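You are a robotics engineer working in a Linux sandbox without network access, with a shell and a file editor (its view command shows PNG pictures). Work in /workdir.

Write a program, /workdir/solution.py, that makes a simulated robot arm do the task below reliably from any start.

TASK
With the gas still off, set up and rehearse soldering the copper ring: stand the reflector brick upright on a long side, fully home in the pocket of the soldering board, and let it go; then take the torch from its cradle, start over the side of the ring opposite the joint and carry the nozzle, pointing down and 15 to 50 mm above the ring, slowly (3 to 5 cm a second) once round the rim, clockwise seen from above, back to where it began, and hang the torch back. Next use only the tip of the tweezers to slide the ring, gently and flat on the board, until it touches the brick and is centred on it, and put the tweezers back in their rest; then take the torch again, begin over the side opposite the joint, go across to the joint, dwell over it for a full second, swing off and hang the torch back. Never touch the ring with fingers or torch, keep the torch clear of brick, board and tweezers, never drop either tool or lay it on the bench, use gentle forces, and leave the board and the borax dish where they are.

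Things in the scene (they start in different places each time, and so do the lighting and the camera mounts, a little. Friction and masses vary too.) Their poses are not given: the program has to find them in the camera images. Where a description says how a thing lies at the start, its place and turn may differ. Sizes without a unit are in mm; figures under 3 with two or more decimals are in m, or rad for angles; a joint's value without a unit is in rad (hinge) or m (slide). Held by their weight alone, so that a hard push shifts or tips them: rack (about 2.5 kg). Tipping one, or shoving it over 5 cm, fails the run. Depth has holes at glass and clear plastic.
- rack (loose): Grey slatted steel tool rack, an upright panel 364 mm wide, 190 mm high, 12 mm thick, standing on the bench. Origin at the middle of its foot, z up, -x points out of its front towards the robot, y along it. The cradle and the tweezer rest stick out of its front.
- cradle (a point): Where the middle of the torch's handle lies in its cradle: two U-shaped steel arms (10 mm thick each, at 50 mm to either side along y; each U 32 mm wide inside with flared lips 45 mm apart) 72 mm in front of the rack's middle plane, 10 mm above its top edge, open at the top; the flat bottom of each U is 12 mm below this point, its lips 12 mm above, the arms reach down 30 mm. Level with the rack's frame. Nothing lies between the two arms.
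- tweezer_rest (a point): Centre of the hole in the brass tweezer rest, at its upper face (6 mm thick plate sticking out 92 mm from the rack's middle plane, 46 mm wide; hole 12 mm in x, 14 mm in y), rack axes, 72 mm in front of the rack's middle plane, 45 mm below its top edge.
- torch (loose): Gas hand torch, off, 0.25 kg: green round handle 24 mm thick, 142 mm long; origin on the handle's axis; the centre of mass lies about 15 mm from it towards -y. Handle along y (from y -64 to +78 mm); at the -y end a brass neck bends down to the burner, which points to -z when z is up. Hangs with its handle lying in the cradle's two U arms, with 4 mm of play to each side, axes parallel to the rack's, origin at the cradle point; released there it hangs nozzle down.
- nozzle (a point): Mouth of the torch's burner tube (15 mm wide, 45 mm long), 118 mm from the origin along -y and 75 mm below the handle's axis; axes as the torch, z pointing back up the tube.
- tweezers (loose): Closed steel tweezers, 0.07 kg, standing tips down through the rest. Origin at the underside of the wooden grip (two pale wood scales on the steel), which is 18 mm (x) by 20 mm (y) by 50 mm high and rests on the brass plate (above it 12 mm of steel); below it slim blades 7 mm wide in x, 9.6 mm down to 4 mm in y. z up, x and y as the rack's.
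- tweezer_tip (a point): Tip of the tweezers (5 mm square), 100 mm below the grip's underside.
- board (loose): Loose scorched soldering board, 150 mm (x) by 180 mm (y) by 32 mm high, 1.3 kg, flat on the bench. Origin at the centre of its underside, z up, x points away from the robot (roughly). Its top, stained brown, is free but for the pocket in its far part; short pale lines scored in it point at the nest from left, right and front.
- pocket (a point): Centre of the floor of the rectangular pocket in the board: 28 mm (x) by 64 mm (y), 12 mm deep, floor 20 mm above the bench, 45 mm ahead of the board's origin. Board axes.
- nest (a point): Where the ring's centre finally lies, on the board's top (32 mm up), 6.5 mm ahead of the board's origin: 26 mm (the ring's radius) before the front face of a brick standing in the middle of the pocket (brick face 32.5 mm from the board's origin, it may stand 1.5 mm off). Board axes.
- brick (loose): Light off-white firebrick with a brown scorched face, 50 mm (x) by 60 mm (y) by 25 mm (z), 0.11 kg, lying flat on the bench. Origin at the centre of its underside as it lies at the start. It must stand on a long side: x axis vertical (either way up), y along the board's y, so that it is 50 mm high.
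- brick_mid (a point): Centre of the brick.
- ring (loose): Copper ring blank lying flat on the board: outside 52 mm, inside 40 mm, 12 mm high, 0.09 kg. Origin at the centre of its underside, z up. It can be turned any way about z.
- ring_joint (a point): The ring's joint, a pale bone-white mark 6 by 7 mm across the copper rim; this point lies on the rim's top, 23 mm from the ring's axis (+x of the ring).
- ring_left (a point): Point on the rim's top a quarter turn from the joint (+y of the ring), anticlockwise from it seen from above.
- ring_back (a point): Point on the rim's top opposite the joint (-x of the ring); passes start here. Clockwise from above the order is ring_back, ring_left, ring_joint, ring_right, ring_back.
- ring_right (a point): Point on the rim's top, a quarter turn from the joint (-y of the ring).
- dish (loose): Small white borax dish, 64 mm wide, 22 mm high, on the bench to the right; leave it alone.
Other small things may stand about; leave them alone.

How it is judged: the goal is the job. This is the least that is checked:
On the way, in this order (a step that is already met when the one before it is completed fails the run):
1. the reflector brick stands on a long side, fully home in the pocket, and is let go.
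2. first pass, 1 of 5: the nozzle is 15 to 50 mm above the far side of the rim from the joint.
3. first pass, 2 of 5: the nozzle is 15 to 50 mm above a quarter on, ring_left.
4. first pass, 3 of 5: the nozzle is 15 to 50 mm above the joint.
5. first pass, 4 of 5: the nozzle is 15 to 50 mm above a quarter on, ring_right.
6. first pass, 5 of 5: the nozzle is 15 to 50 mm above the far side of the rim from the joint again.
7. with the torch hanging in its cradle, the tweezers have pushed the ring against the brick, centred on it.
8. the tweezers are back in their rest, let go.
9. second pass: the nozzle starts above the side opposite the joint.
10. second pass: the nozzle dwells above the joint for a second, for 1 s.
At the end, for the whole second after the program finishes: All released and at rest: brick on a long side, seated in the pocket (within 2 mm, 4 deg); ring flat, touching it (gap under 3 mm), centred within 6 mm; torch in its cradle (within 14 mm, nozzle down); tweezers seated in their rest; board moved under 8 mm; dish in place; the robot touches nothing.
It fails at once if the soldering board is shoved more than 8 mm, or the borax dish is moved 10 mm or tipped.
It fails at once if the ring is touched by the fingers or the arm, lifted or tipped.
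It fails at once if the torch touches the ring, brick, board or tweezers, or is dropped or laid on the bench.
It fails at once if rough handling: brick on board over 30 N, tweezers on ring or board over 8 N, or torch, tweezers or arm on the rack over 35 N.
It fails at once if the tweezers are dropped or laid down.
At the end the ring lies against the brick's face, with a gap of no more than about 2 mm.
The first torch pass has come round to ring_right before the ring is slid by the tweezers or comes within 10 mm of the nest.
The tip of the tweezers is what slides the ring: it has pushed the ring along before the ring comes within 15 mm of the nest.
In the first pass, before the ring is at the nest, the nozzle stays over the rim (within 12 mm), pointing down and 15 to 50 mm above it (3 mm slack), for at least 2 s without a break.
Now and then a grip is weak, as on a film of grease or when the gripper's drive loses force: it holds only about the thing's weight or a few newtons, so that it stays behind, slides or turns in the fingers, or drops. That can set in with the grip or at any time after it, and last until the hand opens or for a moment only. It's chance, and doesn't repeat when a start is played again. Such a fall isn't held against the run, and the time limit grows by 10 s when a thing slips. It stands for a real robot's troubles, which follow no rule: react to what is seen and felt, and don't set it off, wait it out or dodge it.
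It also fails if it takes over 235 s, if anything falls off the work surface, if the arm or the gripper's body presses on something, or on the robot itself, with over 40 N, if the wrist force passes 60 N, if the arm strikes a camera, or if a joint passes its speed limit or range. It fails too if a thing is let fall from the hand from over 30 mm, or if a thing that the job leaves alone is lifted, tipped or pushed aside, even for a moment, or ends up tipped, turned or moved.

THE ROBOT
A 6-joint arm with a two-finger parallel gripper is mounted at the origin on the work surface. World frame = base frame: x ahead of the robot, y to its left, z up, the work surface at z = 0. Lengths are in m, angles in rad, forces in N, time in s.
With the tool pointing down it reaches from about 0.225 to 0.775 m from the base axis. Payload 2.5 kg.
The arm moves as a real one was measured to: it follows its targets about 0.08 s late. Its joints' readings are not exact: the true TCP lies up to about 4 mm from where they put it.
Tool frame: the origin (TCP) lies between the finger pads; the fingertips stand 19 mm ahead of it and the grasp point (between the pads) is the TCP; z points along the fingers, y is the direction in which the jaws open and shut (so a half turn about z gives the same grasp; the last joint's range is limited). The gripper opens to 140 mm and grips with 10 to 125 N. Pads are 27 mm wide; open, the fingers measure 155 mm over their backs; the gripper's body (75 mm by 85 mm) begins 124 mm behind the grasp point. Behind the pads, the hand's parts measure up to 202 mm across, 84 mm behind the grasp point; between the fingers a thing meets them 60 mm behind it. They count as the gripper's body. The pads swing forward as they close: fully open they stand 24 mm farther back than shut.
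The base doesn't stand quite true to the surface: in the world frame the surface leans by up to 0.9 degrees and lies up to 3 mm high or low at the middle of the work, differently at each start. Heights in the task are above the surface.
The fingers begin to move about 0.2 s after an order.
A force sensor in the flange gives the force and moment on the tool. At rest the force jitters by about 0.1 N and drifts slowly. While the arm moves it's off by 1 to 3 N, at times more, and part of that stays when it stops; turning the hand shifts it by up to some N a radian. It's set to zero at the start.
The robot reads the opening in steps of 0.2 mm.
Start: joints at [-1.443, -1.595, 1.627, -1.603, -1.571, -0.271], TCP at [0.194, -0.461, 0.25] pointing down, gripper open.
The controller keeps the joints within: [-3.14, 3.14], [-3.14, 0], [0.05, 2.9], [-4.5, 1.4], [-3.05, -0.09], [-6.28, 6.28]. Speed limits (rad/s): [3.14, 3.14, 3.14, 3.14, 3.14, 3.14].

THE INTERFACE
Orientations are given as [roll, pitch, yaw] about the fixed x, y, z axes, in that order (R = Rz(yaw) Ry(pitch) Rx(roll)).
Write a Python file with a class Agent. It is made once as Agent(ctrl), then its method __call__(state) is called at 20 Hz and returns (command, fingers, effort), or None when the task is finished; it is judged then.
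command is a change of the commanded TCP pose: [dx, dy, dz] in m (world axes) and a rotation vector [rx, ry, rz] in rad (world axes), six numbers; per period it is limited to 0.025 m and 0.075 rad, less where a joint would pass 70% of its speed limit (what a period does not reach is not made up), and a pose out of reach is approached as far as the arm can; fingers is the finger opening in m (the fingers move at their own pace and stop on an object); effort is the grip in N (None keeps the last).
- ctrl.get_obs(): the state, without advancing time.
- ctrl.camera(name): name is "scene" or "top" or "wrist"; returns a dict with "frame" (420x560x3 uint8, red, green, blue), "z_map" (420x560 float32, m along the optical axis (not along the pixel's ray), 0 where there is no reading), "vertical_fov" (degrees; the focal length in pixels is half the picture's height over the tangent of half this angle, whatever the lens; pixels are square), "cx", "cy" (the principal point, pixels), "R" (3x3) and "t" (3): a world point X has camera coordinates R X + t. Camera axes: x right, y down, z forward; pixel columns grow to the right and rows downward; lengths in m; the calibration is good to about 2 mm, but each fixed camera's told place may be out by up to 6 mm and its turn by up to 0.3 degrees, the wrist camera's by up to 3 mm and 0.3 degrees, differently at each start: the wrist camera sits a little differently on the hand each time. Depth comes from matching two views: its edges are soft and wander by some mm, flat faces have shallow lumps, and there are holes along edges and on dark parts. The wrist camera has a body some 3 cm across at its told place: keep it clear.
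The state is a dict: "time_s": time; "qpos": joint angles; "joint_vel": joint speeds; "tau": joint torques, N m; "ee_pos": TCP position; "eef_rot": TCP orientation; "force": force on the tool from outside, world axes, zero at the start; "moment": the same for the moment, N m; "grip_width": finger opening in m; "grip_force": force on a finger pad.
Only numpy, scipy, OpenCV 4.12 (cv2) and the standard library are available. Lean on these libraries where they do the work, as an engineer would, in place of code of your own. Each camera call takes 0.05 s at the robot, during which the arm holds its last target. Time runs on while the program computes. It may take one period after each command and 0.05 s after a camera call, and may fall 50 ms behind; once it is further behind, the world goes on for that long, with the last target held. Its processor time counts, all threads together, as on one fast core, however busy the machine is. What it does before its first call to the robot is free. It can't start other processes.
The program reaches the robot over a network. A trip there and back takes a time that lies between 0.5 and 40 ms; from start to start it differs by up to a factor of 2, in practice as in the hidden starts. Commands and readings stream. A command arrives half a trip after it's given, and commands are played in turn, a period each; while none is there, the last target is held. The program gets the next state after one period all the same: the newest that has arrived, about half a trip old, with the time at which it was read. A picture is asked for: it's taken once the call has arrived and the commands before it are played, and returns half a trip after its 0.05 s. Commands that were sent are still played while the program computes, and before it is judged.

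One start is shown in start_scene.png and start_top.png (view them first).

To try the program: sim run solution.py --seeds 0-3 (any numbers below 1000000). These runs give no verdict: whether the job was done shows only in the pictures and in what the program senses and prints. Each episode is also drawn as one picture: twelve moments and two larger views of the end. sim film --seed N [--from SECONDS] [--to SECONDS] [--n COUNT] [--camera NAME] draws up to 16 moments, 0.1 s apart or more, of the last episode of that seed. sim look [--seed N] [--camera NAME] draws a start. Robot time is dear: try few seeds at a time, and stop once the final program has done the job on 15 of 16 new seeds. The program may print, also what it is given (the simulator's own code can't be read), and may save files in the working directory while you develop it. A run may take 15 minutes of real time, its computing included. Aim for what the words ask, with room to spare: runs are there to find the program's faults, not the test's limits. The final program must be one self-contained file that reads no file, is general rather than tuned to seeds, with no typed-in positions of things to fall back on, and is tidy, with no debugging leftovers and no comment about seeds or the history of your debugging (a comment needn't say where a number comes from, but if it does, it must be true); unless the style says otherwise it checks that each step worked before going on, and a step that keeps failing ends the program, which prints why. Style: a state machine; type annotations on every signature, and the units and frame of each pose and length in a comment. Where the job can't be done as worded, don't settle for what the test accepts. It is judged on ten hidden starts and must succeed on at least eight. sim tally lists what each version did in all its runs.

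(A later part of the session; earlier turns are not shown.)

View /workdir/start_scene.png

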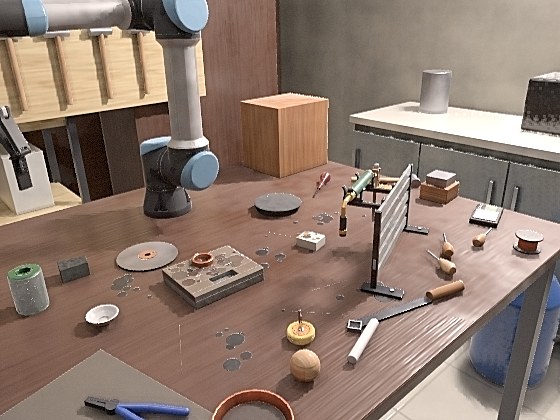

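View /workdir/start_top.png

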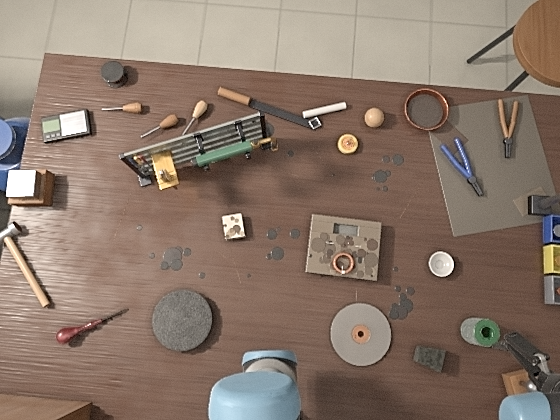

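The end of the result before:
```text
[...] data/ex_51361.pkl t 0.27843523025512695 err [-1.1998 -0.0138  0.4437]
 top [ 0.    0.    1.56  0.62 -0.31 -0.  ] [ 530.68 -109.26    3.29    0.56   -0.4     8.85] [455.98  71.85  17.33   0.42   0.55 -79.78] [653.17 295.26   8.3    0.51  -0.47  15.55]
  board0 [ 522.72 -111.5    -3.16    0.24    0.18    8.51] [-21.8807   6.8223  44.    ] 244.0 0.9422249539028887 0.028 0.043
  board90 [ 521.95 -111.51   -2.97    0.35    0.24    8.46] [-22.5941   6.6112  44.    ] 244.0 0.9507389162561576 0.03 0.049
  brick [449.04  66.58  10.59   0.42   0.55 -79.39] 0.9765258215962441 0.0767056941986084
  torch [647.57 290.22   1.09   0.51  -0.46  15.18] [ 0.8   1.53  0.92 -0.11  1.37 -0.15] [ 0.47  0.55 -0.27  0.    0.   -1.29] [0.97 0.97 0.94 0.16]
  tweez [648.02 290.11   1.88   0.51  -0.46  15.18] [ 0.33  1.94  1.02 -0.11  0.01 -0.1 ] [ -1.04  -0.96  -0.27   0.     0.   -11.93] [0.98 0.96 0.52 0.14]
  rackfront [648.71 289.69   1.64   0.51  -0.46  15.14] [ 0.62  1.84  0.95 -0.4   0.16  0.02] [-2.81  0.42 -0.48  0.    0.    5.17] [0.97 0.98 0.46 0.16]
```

```bash
cd /workdir; cat > p2.py <<'E'


# -------------------------------------------------------------------------------------- grasps

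@dataclass
class Thing:
    """Something the hand carries."""

    name: str
    shape: Shape
    grasps: Callable[[Pose], list[Pose]]  # hand poses in the thing's frame, from its world pose
    width: float  # between the pads, m
    opening: float  # of the jaws on the way in and out, m
    effort: float  # N
    play: Sequence[int]  # the hand frame freedoms in which it can slip between the pads
    pose: Pose  # world frame, where last seen or let go
    home: bool = True  # in its pocket, cradle or rest
    lost: bool = False


def brick_grasps(pose: Pose) -> list[Pose]:
    """Slanted grasps over a long edge: a quarter turn of the wrist then stands the brick up."""
    over_edge = shift(0.012, 0, 0.0125) @ turn(y=np.pi / 4) @ DOWN
    return [flip @ over_edge for flip in BRICK_FLIPS]


def torch_grasps(pose: Pose) -> list[Pose]:
    """From above, at the balance point, the camera over the neck; shallower if it lies low."""
    up = pose[2, :3]
    depth = np.clip(pose[2, 3] - 0.023, -0.011, 0.008)  # of the TCP past the handle's axis
    return [turn(y=np.arctan2(up[0], up[2])) @ shift(0, TORCH_BALANCE, -depth)
            @ turn(z=-np.pi / 2) @ DOWN]


def tweezer_grasps(pose: Pose) -> list[Pose]:
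    """Down the grip if they stand; slanted towards the tip, to stand them up, if they lie."""
    if pose[2, 2] > 0.8:
        return [shift(z=0.027) @ turn(z=-np.pi / 2) @ DOWN]
    return [turn(z=quarter * np.pi / 2) @ shift(0.017, 0, 0.036) @ turn(y=np.pi / 4) @ DOWN
            for quarter in range(4)]


def raised(pose: Pose, height: float) -> Pose:
    """A world pose moved up by `height`, m."""
    return shift(z=height) @ pose


# ------------------------------------------------------------------------------- state machine

class State(Enum):
    SURVEY = auto()
    TAKE_BRICK = auto()
    SEAT_BRICK = auto()
    TAKE_TORCH = auto()
    CIRCLE_RIM = auto()
    CROSS_TO_JOINT = auto()
    HANG_TORCH = auto()
    TAKE_TWEEZERS = auto()
    PUSH_RING = auto()
    REST_TWEEZERS = auto()
    SEARCH = auto()
    DONE = auto()


TRIES = 4  # failures of one state that end the program
TRAVEL_SPEED = 0.25  # m/s
NEAR_SPEED = 0.08  # m/s
SPIN = 0.9  # rad/s
BUMP = 15.0  # N: a change in force that stops any move
TORCH_SPEED = 0.04  # m/s
NOZZLE_HEIGHT = 0.037  # m over the rim; the brick's top is 0.026 over it
TIP_HEIGHT = 0.005  # m over the board while pushing


class Agent:
    """Each state is a generator that yields arm commands and returns the next state."""

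    def __init__(self, ctrl: Any) -> None:
        self.ctrl = ctrl
        self.state: dict[str, Any] = {}
        self.forces: deque[Array] = deque(maxlen=10)  # the last half second, world axes, N
        self.coords = np.zeros(6)  # the commanded hand pose, see to_coords
        self.opening = FULL_OPENING  # commanded, m
        self.effort = 20.0  # N
        self.mount = np.eye(4)  # the wrist camera's told pose in the hand frame
        self.mount_error = np.zeros(3)  # hand frame, m
        self.park = self.bench = self.board = self.rack = np.eye(4)  # world poses
        self.clutter = np.zeros((0, 3))  # world points on the things that never move, m
        self.brick = Thing("brick", BRICK, brick_grasps, 0.060, 0.088, 30, (0, 2, 4), np.eye(4))
        self.torch = Thing("torch", TORCH, torch_grasps, 0.024, 0.050, 50, (0, 2, 3, 4), np.eye(4))
        self.tweezers = Thing("tweezers", TWEEZERS, tweezer_grasps, 0.019, 0.046, 40, (0, 2, 4),
                              np.eye(4))
        self.things = (self.brick, self.torch, self.tweezers)
        self.held: Thing | None = None
        self.in_hand = np.eye(4)  # the held thing's pose in the hand frame
        self.as_gripped = np.eye(4)  # the same, just after the fingers closed
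        self.circled = self.ring_placed = self.dwelt = False
        self.program = self.run()

    def __call__(self, state: dict[str, Any]) -> tuple[Array, float, float] | None:
        self.state = state
        self.forces.append(np.array(state["force"]))
        command = next(self.program, None)
        return None if command is None else (command, self.opening, self.effort)

    def run(self) -> Steps[None]:
        """Step through the states; after a failure choose afresh, until one keeps failing."""
        handlers: dict[State, Callable[[], Steps[State]]] = {
            State.SURVEY: self.survey,
            State.TAKE_BRICK: self.take_brick,
            State.SEAT_BRICK: self.seat_brick,
            State.TAKE_TORCH: self.take_torch,
            State.CIRCLE_RIM: self.circle_rim,
            State.CROSS_TO_JOINT: self.cross_to_joint,
            State.HANG_TORCH: self.hang_torch,
            State.TAKE_TWEEZERS: self.take_tweezers,
            State.PUSH_RING: self.push_ring,
            State.REST_TWEEZERS: self.rest_tweezers,
            State.SEARCH: self.search,
        }
        self.park = self.measured()
        self.coords = to_coords(self.park, 0.0)
        failures: Counter[State] = Counter()
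        state = State.SURVEY
        while state is not State.DONE:
            try:
                state = yield from handlers[state]()
            except Trouble as trouble:
                failures[state] += 1
                print(f"{self.state['time_s']:.1f} s, {state.name}: {trouble}")
                if failures[state] == TRIES:
                    print(f"Giving up: {state.name} has failed {TRIES} times.")
                    return
                if state is not State.SURVEY:
                    state = self.next_job()
        yield from self.wait(0.5)
        print(f"Done at {self.state['time_s']:.1f} s.")

    def next_job(self) -> State:
        """Put away what is in hand, then what has gone astray, then get on with the task."""
        rules = [
            (self.held is self.brick, State.SEAT_BRICK),
            (self.held is self.torch, State.HANG_TORCH),
            (self.held is self.tweezers, State.REST_TWEEZERS),
            (any(thing.lost for thing in self.things), State.SEARCH),
            (not self.torch.home, State.TAKE_TORCH),
            (not self.tweezers.home, State.TAKE_TWEEZERS),
            (not self.brick.home, State.TAKE_BRICK),
            (not self.circled, State.TAKE_TORCH),
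            (not self.ring_placed, State.TAKE_TWEEZERS),
            (not self.dwelt, State.TAKE_TORCH),
        ]
        return next((state for applies, state in rules if applies), State.DONE)

    # ---------------------------------------------------------------------------------- states

    def survey(self) -> Steps[State]:
        """Find everything roughly from above, then the board closely with the wrist camera."""
        yield from self.wait(0.1)
        shot = self.ctrl.camera("wrist")
        self.mount = inv(self.measured()) @ camera_pose(shot)
        self.mount_error = camera_error(View(shot, self.mount), np.eye(4))
        view = self.look_from_above()
        self.bench = find_bench(view)
        self.board = find_slab(view, self.bench, (0.15, 0.18, BOARD_TOP), 0.025, 0, "board")
        self.brick.pose = (find_slab(view, self.bench, 2 * BRICK_HALF, 0.014, 1.2, "brick")
                           @ shift(z=BRICK_HALF[2]))
        self.brick.home = False
        self.rack = find_rack(view, self.bench)
        self.torch.pose, self.tweezers.pose = self.rack @ CRADLE, self.rack @ REST
        self.clutter = thin(self.unexplained(view), 0.008)
        return self.next_job()

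    def take_brick(self) -> Steps[State]:
        yield from self.take(self.brick)
        return State.SEAT_BRICK

    def seat_brick(self) -> Steps[State]:
        """Line the brick up over the pocket by sight, lower it by feel, let go and look."""
        def hand_at(height: float) -> Pose:
            """The hand's world pose with the brick this far (m) over its seat."""
            return self.board @ shift(z=height) @ SEAT @ inv(self.in_hand)

        yield from self.travel(hand_at(0.045))
        for height, gates in ((0.022, (0.016, 0.008, 0.004)), (0.0145, (0.006, 0.003)),
                              (0.0145, (0.004, 0.003))):
            view = self.look()
            self.check_hold(view)
            self.see_board(view, gates)
            yield from self.move(hand_at(height), speed=0.04)
        yield from self.touch(hand_at(-0.002), 0.006, 5.0)
        short = (inv(self.board) @ self.hand() @ self.in_hand)[2, 3] - SEAT[2, 3]
        if short > 0.004:
            yield from self.move(hand_at(0.025), speed=0.04)
            raise Trouble(f"the brick stopped {short * 1000:.0f} mm over the pocket's floor")
        yield from self.let_go()
        view = self.look()
        self.see_board(view)
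        self.locate(self.brick, view)
        if not self.brick.home:
            raise Trouble("the brick does not stand in the pocket")
        return self.next_job()

    def take_torch(self) -> Steps[State]:
        from_cradle = yield from self.take(self.torch)
        if from_cradle and not self.circled:
            return State.CIRCLE_RIM
        if from_cradle and self.ring_placed and not self.dwelt:
            return State.CROSS_TO_JOINT
        return State.HANG_TORCH

    def circle_rim(self) -> Steps[State]:
        """First pass: once round the rim, clockwise, from and to the side opposite the joint."""
        ring, joint = yield from self.sight_ring()
        angles = joint + np.pi - np.linspace(0, 2 * np.pi, 73)
        path = [self.nozzle_over(ring + RIM_RADIUS * heading(angle)) for angle in angles]
        yield from self.start_pass(path[0])
        yield from self.move(*path, speed=TORCH_SPEED, easing=0.2)
        yield from self.end_pass(path[-1])
        self.circled = True
        return State.HANG_TORCH

    def cross_to_joint(self) -> Steps[State]:
        """Second pass: from the side opposite the joint across to it, dwell, and swing off."""
        ring, joint = yield from self.sight_ring()
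        start, end = (self.nozzle_over(ring + side * RIM_RADIUS * heading(joint))
                      for side in (-1, 1))
        yield from self.start_pass(start)
        yield from self.move(end, speed=TORCH_SPEED, easing=0.2)
        yield from self.wait(1.3)
        yield from self.end_pass(end)
        self.dwelt = True
        return State.HANG_TORCH

    def hang_torch(self) -> Steps[State]:
        """Lower the handle into the cradle by feel, let go and look."""
        def hand_at(height: float) -> Pose:
            """The hand's world pose with the handle this far (m) over the cradle.

            A torch that is held on its side is hung at a slant and swings down by itself.
            """
            up = -self.in_hand[2, :3]
            roll = np.arctan2(up[0], up[2])
            slant = np.clip(roll, -0.75, 0.75) - roll
            return self.rack @ shift(z=height) @ CRADLE @ turn(y=slant) @ inv(self.in_hand)

        self.check_hold(self.look())
        yield from self.travel(hand_at(0.05))
        view = self.look()
        self.check_hold(view)
        self.see_rack(view)
        yield from self.move(hand_at(0.035), hand_at(0.004), speed=0.05)
        yield from self.touch(hand_at(-0.002), 0.006, 4.0)
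        yield from self.put_away(self.torch)
        return self.next_job()

    def take_tweezers(self) -> Steps[State]:
        from_rest = yield from self.take(self.tweezers)
        return State.PUSH_RING if from_rest else State.REST_TWEEZERS

    def push_ring(self) -> Steps[State]:
        """Slide the ring to the brick in short strokes, aiming each from a fresh picture."""
        def hand_at(spot: Array, height: float) -> Pose:
            """The hand's world pose with the tip this high (m) over a spot in the board frame."""
            return self.board @ shift(*spot[:2], BOARD_TOP + height) @ inv(self.in_hand @ TIP)

        yield from self.travel(hand_at(np.array([-0.06, 0]), 0.05))
        for _ in range(14):
            view = self.look()
            self.check_hold(view, strict=True)
            self.see_board(view)
            self.locate(self.brick, view)
            view.leave_out(BRICK, self.brick.pose, 0.003)
            ring = find_ring(view, self.board)
            to_go = self.nest() - ring
            if to_go[0] < 0.0004 and abs(to_go[1]) < 0.003:
                break
            if abs(to_go[1]) < 0.0015 and to_go[0] < 0.006:
                to_go[1] = 0
            length = norm(to_go)
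            way = to_go / length
            contact = ring - (RING_RADIUS + TIP_HALF * np.abs(way).sum()) * way
            tip = (inv(self.board) @ self.hand() @ self.in_hand @ TIP)[:3, 3]
            if norm(tip - np.r_[contact[:2], BOARD_TOP + TIP_HEIGHT]) > 0.012:
                behind = contact - 0.005 * way
                yield from self.move(hand_at(tip, max(0.025, tip[2] - BOARD_TOP)),
                                     hand_at(behind, 0.025), hand_at(behind, 0.016),
                                     speed=0.05, easing=0.2)
                if (yield from self.touch(hand_at(behind, TIP_HEIGHT), 0.012, 3.0)):
                    yield from self.move(hand_at(behind, 0.03), speed=0.04)
                    raise Trouble("the tip met something on its way down")
            else:
                yield from self.move(hand_at(contact - 0.0015 * way, TIP_HEIGHT), speed=0.02,
                                     easing=0.2)
            last = length < 0.005
            stroke = length + 0.0005 if last else min(0.012, length - 0.003)
            yield from self.touch(hand_at(contact + stroke * way, TIP_HEIGHT),
                                  0.005 if last else 0.012, 3.0)
        else:
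            yield from self.lift_tip()
            raise Trouble("the ring does not get to the brick")
        yield from self.lift_tip()
        self.ring_placed = True
        return State.REST_TWEEZERS

    def rest_tweezers(self) -> Steps[State]:
        """Thread the blades through the hole, lower the grip onto the plate, let go and look."""
        def hand_at(height: float) -> Pose:
            """The hand's world pose with the tweezers upright, this far (m) over their rest."""
            return self.rack @ shift(z=height) @ REST @ turn(z=quarter) @ inv(self.in_hand)

        self.check_hold(self.look())
        quarter = -np.pi / 2 * round(1 + bearing(self.in_hand[0, :3]) / (np.pi / 2))
        yield from self.travel(hand_at(0.125))
        for height in (0.106, 0.104):
            view = self.look()
            self.check_hold(view)
            self.see_rack(view)
            yield from self.move(hand_at(height), speed=0.04)
        if ((yield from self.touch(hand_at(0.090), 0.012, 4.0))
                or (yield from self.touch(hand_at(0.005), 0.045, 7.0))):
            yield from self.move(hand_at(0.125), speed=NEAR_SPEED)
            raise Trouble("the blades caught on the rest")
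        yield from self.touch(hand_at(-0.002), 0.006, 4.0)
        yield from self.put_away(self.tweezers)
        return self.next_job()

    def search(self) -> Steps[State]:
        raise Trouble("no search yet")
        yield

    # ------------------------------------------------------------------------ parts of a state

    def take(self, thing: Thing) -> Steps[bool]:
        """Look at a thing from just short of the grasp, grip it and lift it clear.

        Returns whether it was taken from its proper place.
        """
        self.opening = thing.opening
        for _ in range(3):
            expected, grasp = thing.pose, self.choose_grasp(thing)
            yield from self.travel(expected @ grasp @ shift(z=-0.07))
            view = self.look()
            if thing.home:
                self.see_rack(view)
            self.locate(thing, view)
            distance, angle = apart(expected, thing.pose)
            if distance < 0.025 and angle < 0.3:
                break
        else:
            raise Trouble(f"the {thing.name} cannot be pinned down")
        if thing is self.brick:
            thing.pose = thing.pose @ max(BRICK_FLIPS, key=lambda flip: (flip @ inv(grasp))[0, 0]) if False else thing.pose
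        goal = thing.pose @ min(thing.grasps(thing.pose), key=lambda g: apart(g, grasp)[1])
        yield from self.move(goal @ shift(z=-0.045), goal @ shift(z=-0.008), speed=NEAR_SPEED)
        if (yield from self.touch(goal, 0.02, 6.0)):
            yield from self.move(self.hand() @ shift(z=-0.002), speed=0.02, easing=0.1)
        yield from self.set_jaws(thing.width - 0.006)
        self.opening, self.effort = 0.0, thing.effort
        yield from self.wait(0.5)
        width, force = self.state["grip_width"], self.state["grip_force"]
        if abs(width - thing.width) > 0.005 or force < thing.effort / 3:
            yield from self.set_jaws(thing.opening)
            yield from self.move(goal @ shift(z=-0.07), speed=NEAR_SPEED)
            raise Trouble(f"poor grip on the {thing.name}: {width * 1000:.0f} mm, {force:.0f} N")
        was_home, thing.home = thing.home, False
        self.held = thing
        self.in_hand = inv(self.hand()) @ thing.pose
        if thing is self.brick:
            self.in_hand = min((self.in_hand @ flip for flip in BRICK_FLIPS),
                               key=lambda p: apart(p, inv(brick_grasps(p)[0]))[1])
        self.check_hold(self.look())
        self.as_gripped = self.in_hand
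        up = self.bench[:3, 2] if not was_home else self.rack[:3, 2]
        start = self.hand()
        yield from self.move(shift(*0.008 * up) @ start, speed=0.03, easing=0.2)
        self.check_hold(self.look(), strict=True)
        height = 0.12 if thing is self.tweezers and was_home else 0.05
        yield from self.move(shift(*height * up) @ start, speed=0.1)
        return was_home

    def choose_grasp(self, thing: Thing) -> Pose:
        """The hand pose (thing's frame) that leaves hand and wrist the most room."""
        obstacles = self.obstacles(thing)

        def room(grasp: Pose) -> float:
            goal = thing.pose @ grasp
            if goal[2, 2] > -0.4:
                return -np.inf
            back = goal @ shift(z=-0.07)
            ways = [goal, back, *[raised(back, height) for height in (0.05, 0.1, 0.15)]]
            return np.mean([min(self.clearance(way, obstacles), 0.05) for way in ways]) \
                + 5 * min(self.clearance(goal, obstacles), self.clearance(back, obstacles), 0.012)

        grasp = max(thing.grasps(thing.pose), key=room)
        if room(grasp) == -np.inf:
            raise Trouble(f"the {thing.name} lies where the hand cannot get at it")
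        return grasp

    def let_go(self) -> Steps[None]:
        """Open the jaws gently and back straight off."""
        thing, self.held = self.held, None
        thing.pose = self.hand() @ self.in_hand
        self.opening = self.state["grip_width"]
        yield from self.set_jaws(thing.opening)
        yield from self.move(self.hand() @ shift(z=-0.07), speed=0.12)

    def put_away(self, thing: Thing) -> Steps[None]:
        """Let go of a tool if it is down in its place, and see that it stays there."""
        pose = self.hand() @ self.in_hand
        short = (inv(self.home_of(thing)) @ pose)[2, 3]
        if short > 0.005:
            yield from self.move(raised(self.hand(), 0.04), speed=NEAR_SPEED)
            raise Trouble(f"the {thing.name} stopped {short * 1000:.0f} mm too high")
        yield from self.let_go()
        thing.pose, thing.home = self.home_of(thing), True
        view = self.look()
        self.see_rack(view)
        self.locate(thing, view)
        if not thing.home:
            raise Trouble(f"the {thing.name} did not settle in place")

    def nozzle_over(self, spot: Array) -> Pose:
        """The hand's world pose with the nozzle pointing down over a spot in the board frame.

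        The handle points back and to the left, away from the brick and the rack.
        """
        return (self.board @ shift(*spot[:2], RIM_TOP + NOZZLE_HEIGHT) @ turn(z=np.pi / 4)
                @ inv(self.in_hand @ NOZZLE))

    def sight_ring(self) -> Steps[tuple[Array, float]]:
        """With the torch in hand, find the ring's centre (m) and joint (rad) in the board frame."""
        yield from self.travel(raised(self.nozzle_over(np.array([0.01, 0.035])), 0.03))
        view = self.look()
        self.check_hold(view, strict=True)
        self.see_board(view)
        view.leave_out(BRICK, self.brick.pose, 0.004)
        ring = find_ring(view, self.board)
        return ring, find_joint(view, self.board, ring)

    def start_pass(self, start: Pose) -> Steps[None]:
        """Bring the nozzle straight down to where a pass begins (the hand's world pose)."""
        yield from self.move(raised(start, 0.03), start, speed=0.06, easing=0.3)
        yield from self.wait(0.2)

    def end_pass(self, end: Pose) -> Steps[None]:
        """Check that the torch did not slip during the pass, and swing up and off."""
        self.check_hold(self.look(), strict=True)
        yield from self.move(raised(end, 0.04) @ shift(x=-0.02), speed=NEAR_SPEED)

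    def nest(self) -> Array:
        """Where the ring's centre touches the middle of the brick's face, board frame, m."""
        x, y = (inv(self.board) @ self.brick.pose)[:2, 3]
        return np.array([x - BRICK_HALF[2] - RING_RADIUS, y, RIM_TOP])

    def lift_tip(self) -> Steps[None]:
        """Draw the tip back from the ring, then up."""
        back = shift(*-0.004 * self.board[:3, 0]) @ self.hand()
        yield from self.move(back, speed=0.02, easing=0.2)
        yield from self.move(raised(back, 0.04), speed=NEAR_SPEED)

    # ---------------------------------------------------------------------------------- seeing

    def look(self) -> View:
        """A wrist camera picture in the world frame, without the hand's own points."""
        shot = self.ctrl.camera("wrist")
        hand = camera_pose(shot) @ inv(self.mount)
        view = View(shot, hand @ shift(*-self.mount_error) @ self.mount)
        view.leave_out(hand_shape(self.state["grip_width"]), hand, 0.002)
        return view

    def look_from_above(self) -> View:
        shot = self.ctrl.camera("top")
        return View(shot, camera_pose(shot))

    def see_board(self, view: View, gates: Sequence[float] = (0.008, 0.004, 0.003)) -> None:
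        """Correct the board's world pose from a close picture."""
        pose = view.fit(BOARD, self.board, gates=gates)
        if view.agreement(BOARD, pose) < 0.7:
            raise Trouble("the board is not where it was")
        self.board = pose

    def see_rack(self, view: View) -> None:
        """Correct the rack's world pose from a close picture."""
        pose = view.fit(RACK, self.rack, ON_BENCH, gates=(0.016, 0.008, 0.004, 0.003))
        if view.agreement(RACK, pose) < 0.7:
            raise Trouble("the rack is not where it was")
        self.rack = pose

    def home_of(self, thing: Thing) -> Pose:
        """The world pose in which a thing belongs."""
        if thing is self.brick:
            return self.board @ SEAT
        return self.rack @ (CRADLE if thing is self.torch else REST)

    def locate(self, thing: Thing, view: View) -> None:
        """Correct the world pose of a thing that is not in hand, and note whether it is home."""
        home = self.home_of(thing)
        if thing is self.brick:
            pose = view.fit(BRICK, thing.pose, gates=(0.016, 0.008, 0.004, 0.003))
            distance, angle = min(apart(pose @ flip, home) for flip in BRICK_FLIPS)
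            thing.home = distance < 0.004 and angle < 0.07
        elif thing is self.torch:
            pose = view.fit(TORCH, home, (0, 1, 2))
        else:
            pose = home
        thing.pose = pose
        if view.agreement(thing.shape, pose) < 0.5:
            thing.lost, thing.home = True, False
            raise Lost(f"the {thing.name} is not where it was")

    def check_hold(self, view: View, strict: bool = False) -> None:
        """Measure the held thing's pose in the hand; if `strict`, a slip is a failure."""
        thing, hand = self.held, self.hand()
        pose = view.fit(thing.shape, hand @ self.in_hand, thing.play, hand)
        self.in_hand = inv(hand) @ pose
        view.leave_out(thing.shape, pose, 0.004)
        distance, angle = apart(self.in_hand, self.as_gripped)
        if strict and (distance > 0.004 or angle > 0.15):
            raise Slipped(f"the {thing.name} slipped {distance * 1000:.0f} mm, {angle:.2f} rad")

    def unexplained(self, view: View) -> Array:
        """World points (m) that stand up from the bench and belong to no known thing."""
        heights = apply(inv(self.bench), view.cloud)[:, 2]
        view.cloud = view.cloud[(heights > 0.011) & (heights < 0.2)]
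        for shape, pose in self.known_shapes(None):
            view.leave_out(shape, pose, 0.018)
        return view.cloud

    def known_shapes(self, skip: Thing | None) -> list[tuple[Shape, Pose]]:
        """Shapes and world poses of board, rack and the other things lying in known places."""
        return [(BOARD, self.board), (RACK, self.rack),
                *[(thing.shape, thing.pose) for thing in self.things
                  if thing is not skip and thing is not self.held and not thing.lost]]

    # ---------------------------------------------------------------------------------- moving

    def measured(self) -> Pose:
        """The hand's world pose as the joints read it."""
        rotation = Rotation.from_euler("xyz", self.state["eef_rot"]).as_rotvec()
        return shift(*self.state["ee_pos"]) @ turn(*rotation)

    def hand(self) -> Pose:
        """The hand's commanded world pose."""
        return from_coords(self.coords)

    def obstacles(self, skip: Thing | None = None) -> Array:
        """World points (m) on everything the hand must keep away from."""
        parts = [apply(pose, shape.skin) for shape, pose in self.known_shapes(skip)]
        return thin(np.vstack([self.clutter, *parts]), 0.01)

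    def clearance(self, hand: Pose, obstacles: Array) -> float:
        """Least distance (m, at most 0.06) from hand, wrist and held thing to the obstacles."""
        wrist = wrist_shape(hand)
        if wrist is None:
            return -np.inf
        parts = [(wrist, np.eye(4)), (hand_shape(max(self.opening, 0.06 * bool(self.held))), hand)]
        if self.held:
            parts.append((self.held.shape, hand @ self.in_hand))
        least = 0.06
        for shape, pose in parts:
            points = apply(inv(pose), obstacles)
            points = points[shape.near(points, least)]
            if len(points):
                least = shape.distance(points).min()
        return float(least)

    def step_to(self, coords: Array) -> Steps[None]:
        """Command one period's move, and notice if the held thing has left the fingers."""
        before, after = self.hand(), from_coords(coords)
        self.coords = coords
        yield np.r_[after[:3, 3] - before[:3, 3],
                    Rotation.from_matrix(after[:3, :3] @ before[:3, :3].T).as_rotvec()]
        if self.held and self.state["grip_width"] < self.held.width - 0.007:
            thing, self.held = self.held, None
            thing.pose, thing.lost = self.hand() @ self.in_hand, True
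            raise Lost(f"the {thing.name} slid out of the fingers")

    def wait(self, duration: float) -> Steps[None]:
        for _ in range(round(duration / PERIOD)):
            yield from self.step_to(self.coords)

    def set_jaws(self, opening: float) -> Steps[None]:
        """Move the jaws slowly to this opening (m), so that they do not knock anything."""
        count = int(abs(opening - self.opening) / (0.05 * PERIOD)) + 1
        for self.opening in np.linspace(self.opening, opening, count + 1)[1:]:
            yield from self.wait(PERIOD)
        yield from self.wait(0.25)

    def plan(self, poses: Sequence[Pose], speed: float, easing: float) -> Array:
        """One set of coords a period through world poses, corners rounded over `easing` (s)."""
        knots = [self.coords]
        for pose in poses:
            knots.append(to_coords(pose, knots[-1][3]))
        legs = np.diff(knots, axis=0)
        spans = np.maximum(norm(legs[:, :3], axis=1) / speed,
                           norm(legs[:, 3:] * (1, 1.5, 1.5), axis=1) / SPIN)
        times = np.r_[0, np.cumsum(spans + 1e-6)]
        window = np.hanning(round(easing / PERIOD) + 2)[1:-1]
        ticks = PERIOD * np.arange(2 - len(window), times[-1] / PERIOD + len(window))
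        return np.array([np.convolve(np.interp(ticks, times, column), window / window.sum(),
                                     "valid") for column in np.transpose(knots)]).T

    def move(self, *poses: Pose, speed: float, easing: float = 0.4) -> Steps[None]:
        """Move the hand through world poses at `speed` (m/s); back off from any bump."""
        path = self.plan(poses, speed, easing)
        for index, coords in enumerate(path):
            yield from self.step_to(coords)
            if index > 3 and norm(self.forces[-1] - self.forces[-5]) > BUMP:
                for back in path[max(index - 10, 0):index][::-1]:
                    yield from self.step_to(back)
                raise Trouble("the hand bumped into something")
        yield from self.wait(0.15)
        if apart(self.measured(), self.hand())[0] > 0.003:
            yield from self.wait(0.3)
            if apart(self.measured(), self.hand())[0] > 0.003:
                self.coords = to_coords(self.measured(), self.coords[3])
                raise Trouble("the arm did not get to where it was sent")

    def touch(self, goal: Pose, speed: float, limit: float) -> Steps[bool]:
        """Creep to a world pose at `speed` (m/s). True if a force of `limit` (N) stops it."""
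        unloaded = np.mean(list(self.forces)[-3:], axis=0)
        path = self.plan([goal], speed, 0.15)
        path = np.vstack([path, path[-1], path[-1], path[-1]])
        for index, coords in enumerate(path):
            yield from self.step_to(coords)
            if norm(self.forces[-1] - unloaded) > limit:
                yield from self.step_to(path[max(index - 3, 0)])
                yield from self.wait(0.15)
                return True
        return False

    def travel(self, goal: Pose) -> Steps[None]:
        """Go up, across and down to a world pose, at the lowest height that is clear."""
        start, obstacles = self.hand(), self.obstacles()
        first = self.coords.copy()
        last = to_coords(goal, first[3])
        count = int(norm((last - first) * (1, 1, 0, 0.15, 0.25, 0.25)) / 0.03) + 2
        lowest = max(first[2], last[2])
        for height in np.arange(lowest, lowest + 0.2, 0.03):
            first[2] = last[2] = height
            way = np.linspace(first, last, count)
            if all(self.clearance(from_coords(coords), obstacles) > 0.018 for coords in way):
                break
        else:
            raise Trouble("there is no clear way for the hand")
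        yield from self.move(raised(start, height - start[2, 3]), raised(goal, height - goal[2, 3]),
                             goal, speed=TRAVEL_SPEED, easing=0.5)
E
cat > devtail.py <<'E'


# ---- development wrapper
import pickle as _pk, traceback as _tb, time as _tm
def _d(P): return ' '.join('%.1f'%v for v in np.r_[P[:3,3]*1e3,np.degrees(Rotation.from_matrix(P[:3,:3]).as_euler('xyz'))])
_Base=Agent
class _Ctrl:
    def __init__(s,c,a): s.c=c;s.a=a
    def camera(s,n):
        r=s.c.camera(n);a=s.a
        if n=='top' and a.id is None: a.id=int(abs(r['t'][0])*1e6);print('id',a.id)
        a.shots.append(dict(name=n,shot=r,st=a.state,cur=a.cur,in_hand=a.in_hand,held=a.held and a.held.name,board=a.board,rack=a.rack,hand=a.hand(),poses={t.name:t.pose for t in a.things},mount=a.mount,err=a.mount_error))
        return r
class Agent(_Base):
    def __init__(s,ctrl):
        s.shots=[];s.log=[];s.id=None;s.cur='';s.notes=[]
        super().__init__(_Ctrl(ctrl,s))
        for n in 'survey take_brick seat_brick take_torch circle_rim cross_to_joint hang_torch take_tweezers push_ring rest_tweezers search lay_brick'.split():
            if hasattr(s,n): setattr(s,n,s.wrap(n,getattr(s,n)))
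    def note(s,*a): s.notes.append('%.1f #%d '%(s.state['time_s'],len(s.shots)-1)+' '.join(map(str,a)))
    def wrap(s,n,f):
        def g():
            s.cur=n;s.t0=s.state['time_s'];s.note('>>>>',n)
            try: return (yield from f())
            except Trouble as e: s.note('!!!!',e);raise
        return g
    def check_hold(s,view,*a,**k):
        try: return super().check_hold(view,*a,**k)
        finally:
            if s.held: s.note('hold',s.held.name,_d(s.in_hand),'ag %.2f'%view.agreement(s.held.shape,s.hand()@s.in_hand),'w %.1f f %.0f'%(s.state['grip_width']*1e3,s.state['grip_force']))
    def see_board(s,view,*a,**k):
        super().see_board(view,*a,**k);s.note('board',_d(s.board),'ag %.2f'%view.agreement(BOARD,s.board))
    def see_rack(s,view,*a,**k):
        super().see_rack(view,*a,**k);s.note('rack',_d(s.rack),'ag %.2f'%view.agreement(RACK,s.rack))
    def locate(s,t,view,*a,**k):
        try: return super().locate(t,view,*a,**k)
        finally: s.note('locate',t.name,_d(inv(s.home_of(t))@t.pose if t.home else t.pose),t.home,'ag %.2f'%view.agreement(t.shape,t.pose))
    def touch(s,goal,speed,limit):
        n=len(s.log);f0=np.mean(list(s.forces)[-3:],0)
        r=yield from super().touch(goal,speed,limit)
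        F=np.array([l[0]['force'] for l in s.log[n:]])-f0
        s.note('touch',r,'left %.1f'%(apart(goal,s.hand())[0]*1e3),'peak %.1f'%norm(F,axis=1).max(),'end',F[-1].round(1));return r
    def __call__(s,st):
        s.log.append((st,s.coords.copy(),s.cur,s.held and s.held.name))
        try: r=super().__call__(st)
        except Exception: _tb.print_exc();print(_tb.format_exc());r=None
        if r is not None: r=_inject(s,r)
        if r is None or st['time_s']>_STOP or len(s.log)%400==0 and False:
            for n in('scene','top'): s.ctrl.camera(n)
            _pk.dump((s.log,s.shots),open('/workdir/data/run_%d.pkl'%s.id,'wb'));open('/workdir/data/run_%d.txt'%s.id,'w').write('\n'.join(s.notes)+'\n');return None
        return r
_fr,_fj=find_ring,find_joint
def _inject(s,r): return r
_STOP=232
_A=[]
_oi=Agent.__init__
def _ni(s,c): _A.append(s);_oi(s,c)
Agent.__init__=_ni
def find_ring(v,b):
    r=_fr(v,b);a=_A[-1];a.note('ring',(r*1e3).round(1),'togo',((a.nest()-r)*1e3).round(1)[:2]);return r
def find_joint(v,b,r):
    j=_fj(v,b,r);_A[-1].note('joint',round(np.degrees(j)));return j
E
cat > mk.sh <<'E'
cat p1.py p2.py > solution.py; cat solution.py devtail.py $1 > dev.py
E
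sed -i '/if False else thing.pose/d' p2.py; python3 - <<'E'
s=open('/workdir/p2.py').read()
s=s.replace("        if thing is self.brick:\n        goal","        goal")
open('/workdir/p2.py','w').write(s)
E
sh mk.sh; sim run dev.py --seeds 0; cat data/run_4363.txt
```

```text
seed 0: stopped at 122.37 s: the program stopped with an error, or used up its computing time (122.37 s, 1.88 s of it while the program computed)
  peaks (forces smoothed over 0.04 s; joint_speed as a share of its limit): {'wrist_N': 5.45, 'joint_speed': 0.38}
  printed:
    Traceback (most recent call last):
      File "/workdir/dev.py", line 1211, in __call__
        _pk.dump((s.log,s.shots),open('/workdir/data/run_%d.pkl'%s.id,'wb'));open('/workdir/data/run_%d.txt'%s.id,'w').write('\n'.join(s.notes)+'\n');return None
        ~~~~~~~~^^^^^^^^^^^^^^^^^^^^^^^^^^^^^^^^^^^^^^^^^^^^^^^^^^^^^^^^^^^^
    OSError: [Errno 27] File too large
    id 4363
    36.8 s, CIRCLE_RIM: the torch slipped 0 mm, 0.15 rad
    Done at 122.3 s.
seed 0 drawn, picture: /workdir/pics/film_10_0.png
1 run
cat: data/run_4363.txt: No such file or directory
```

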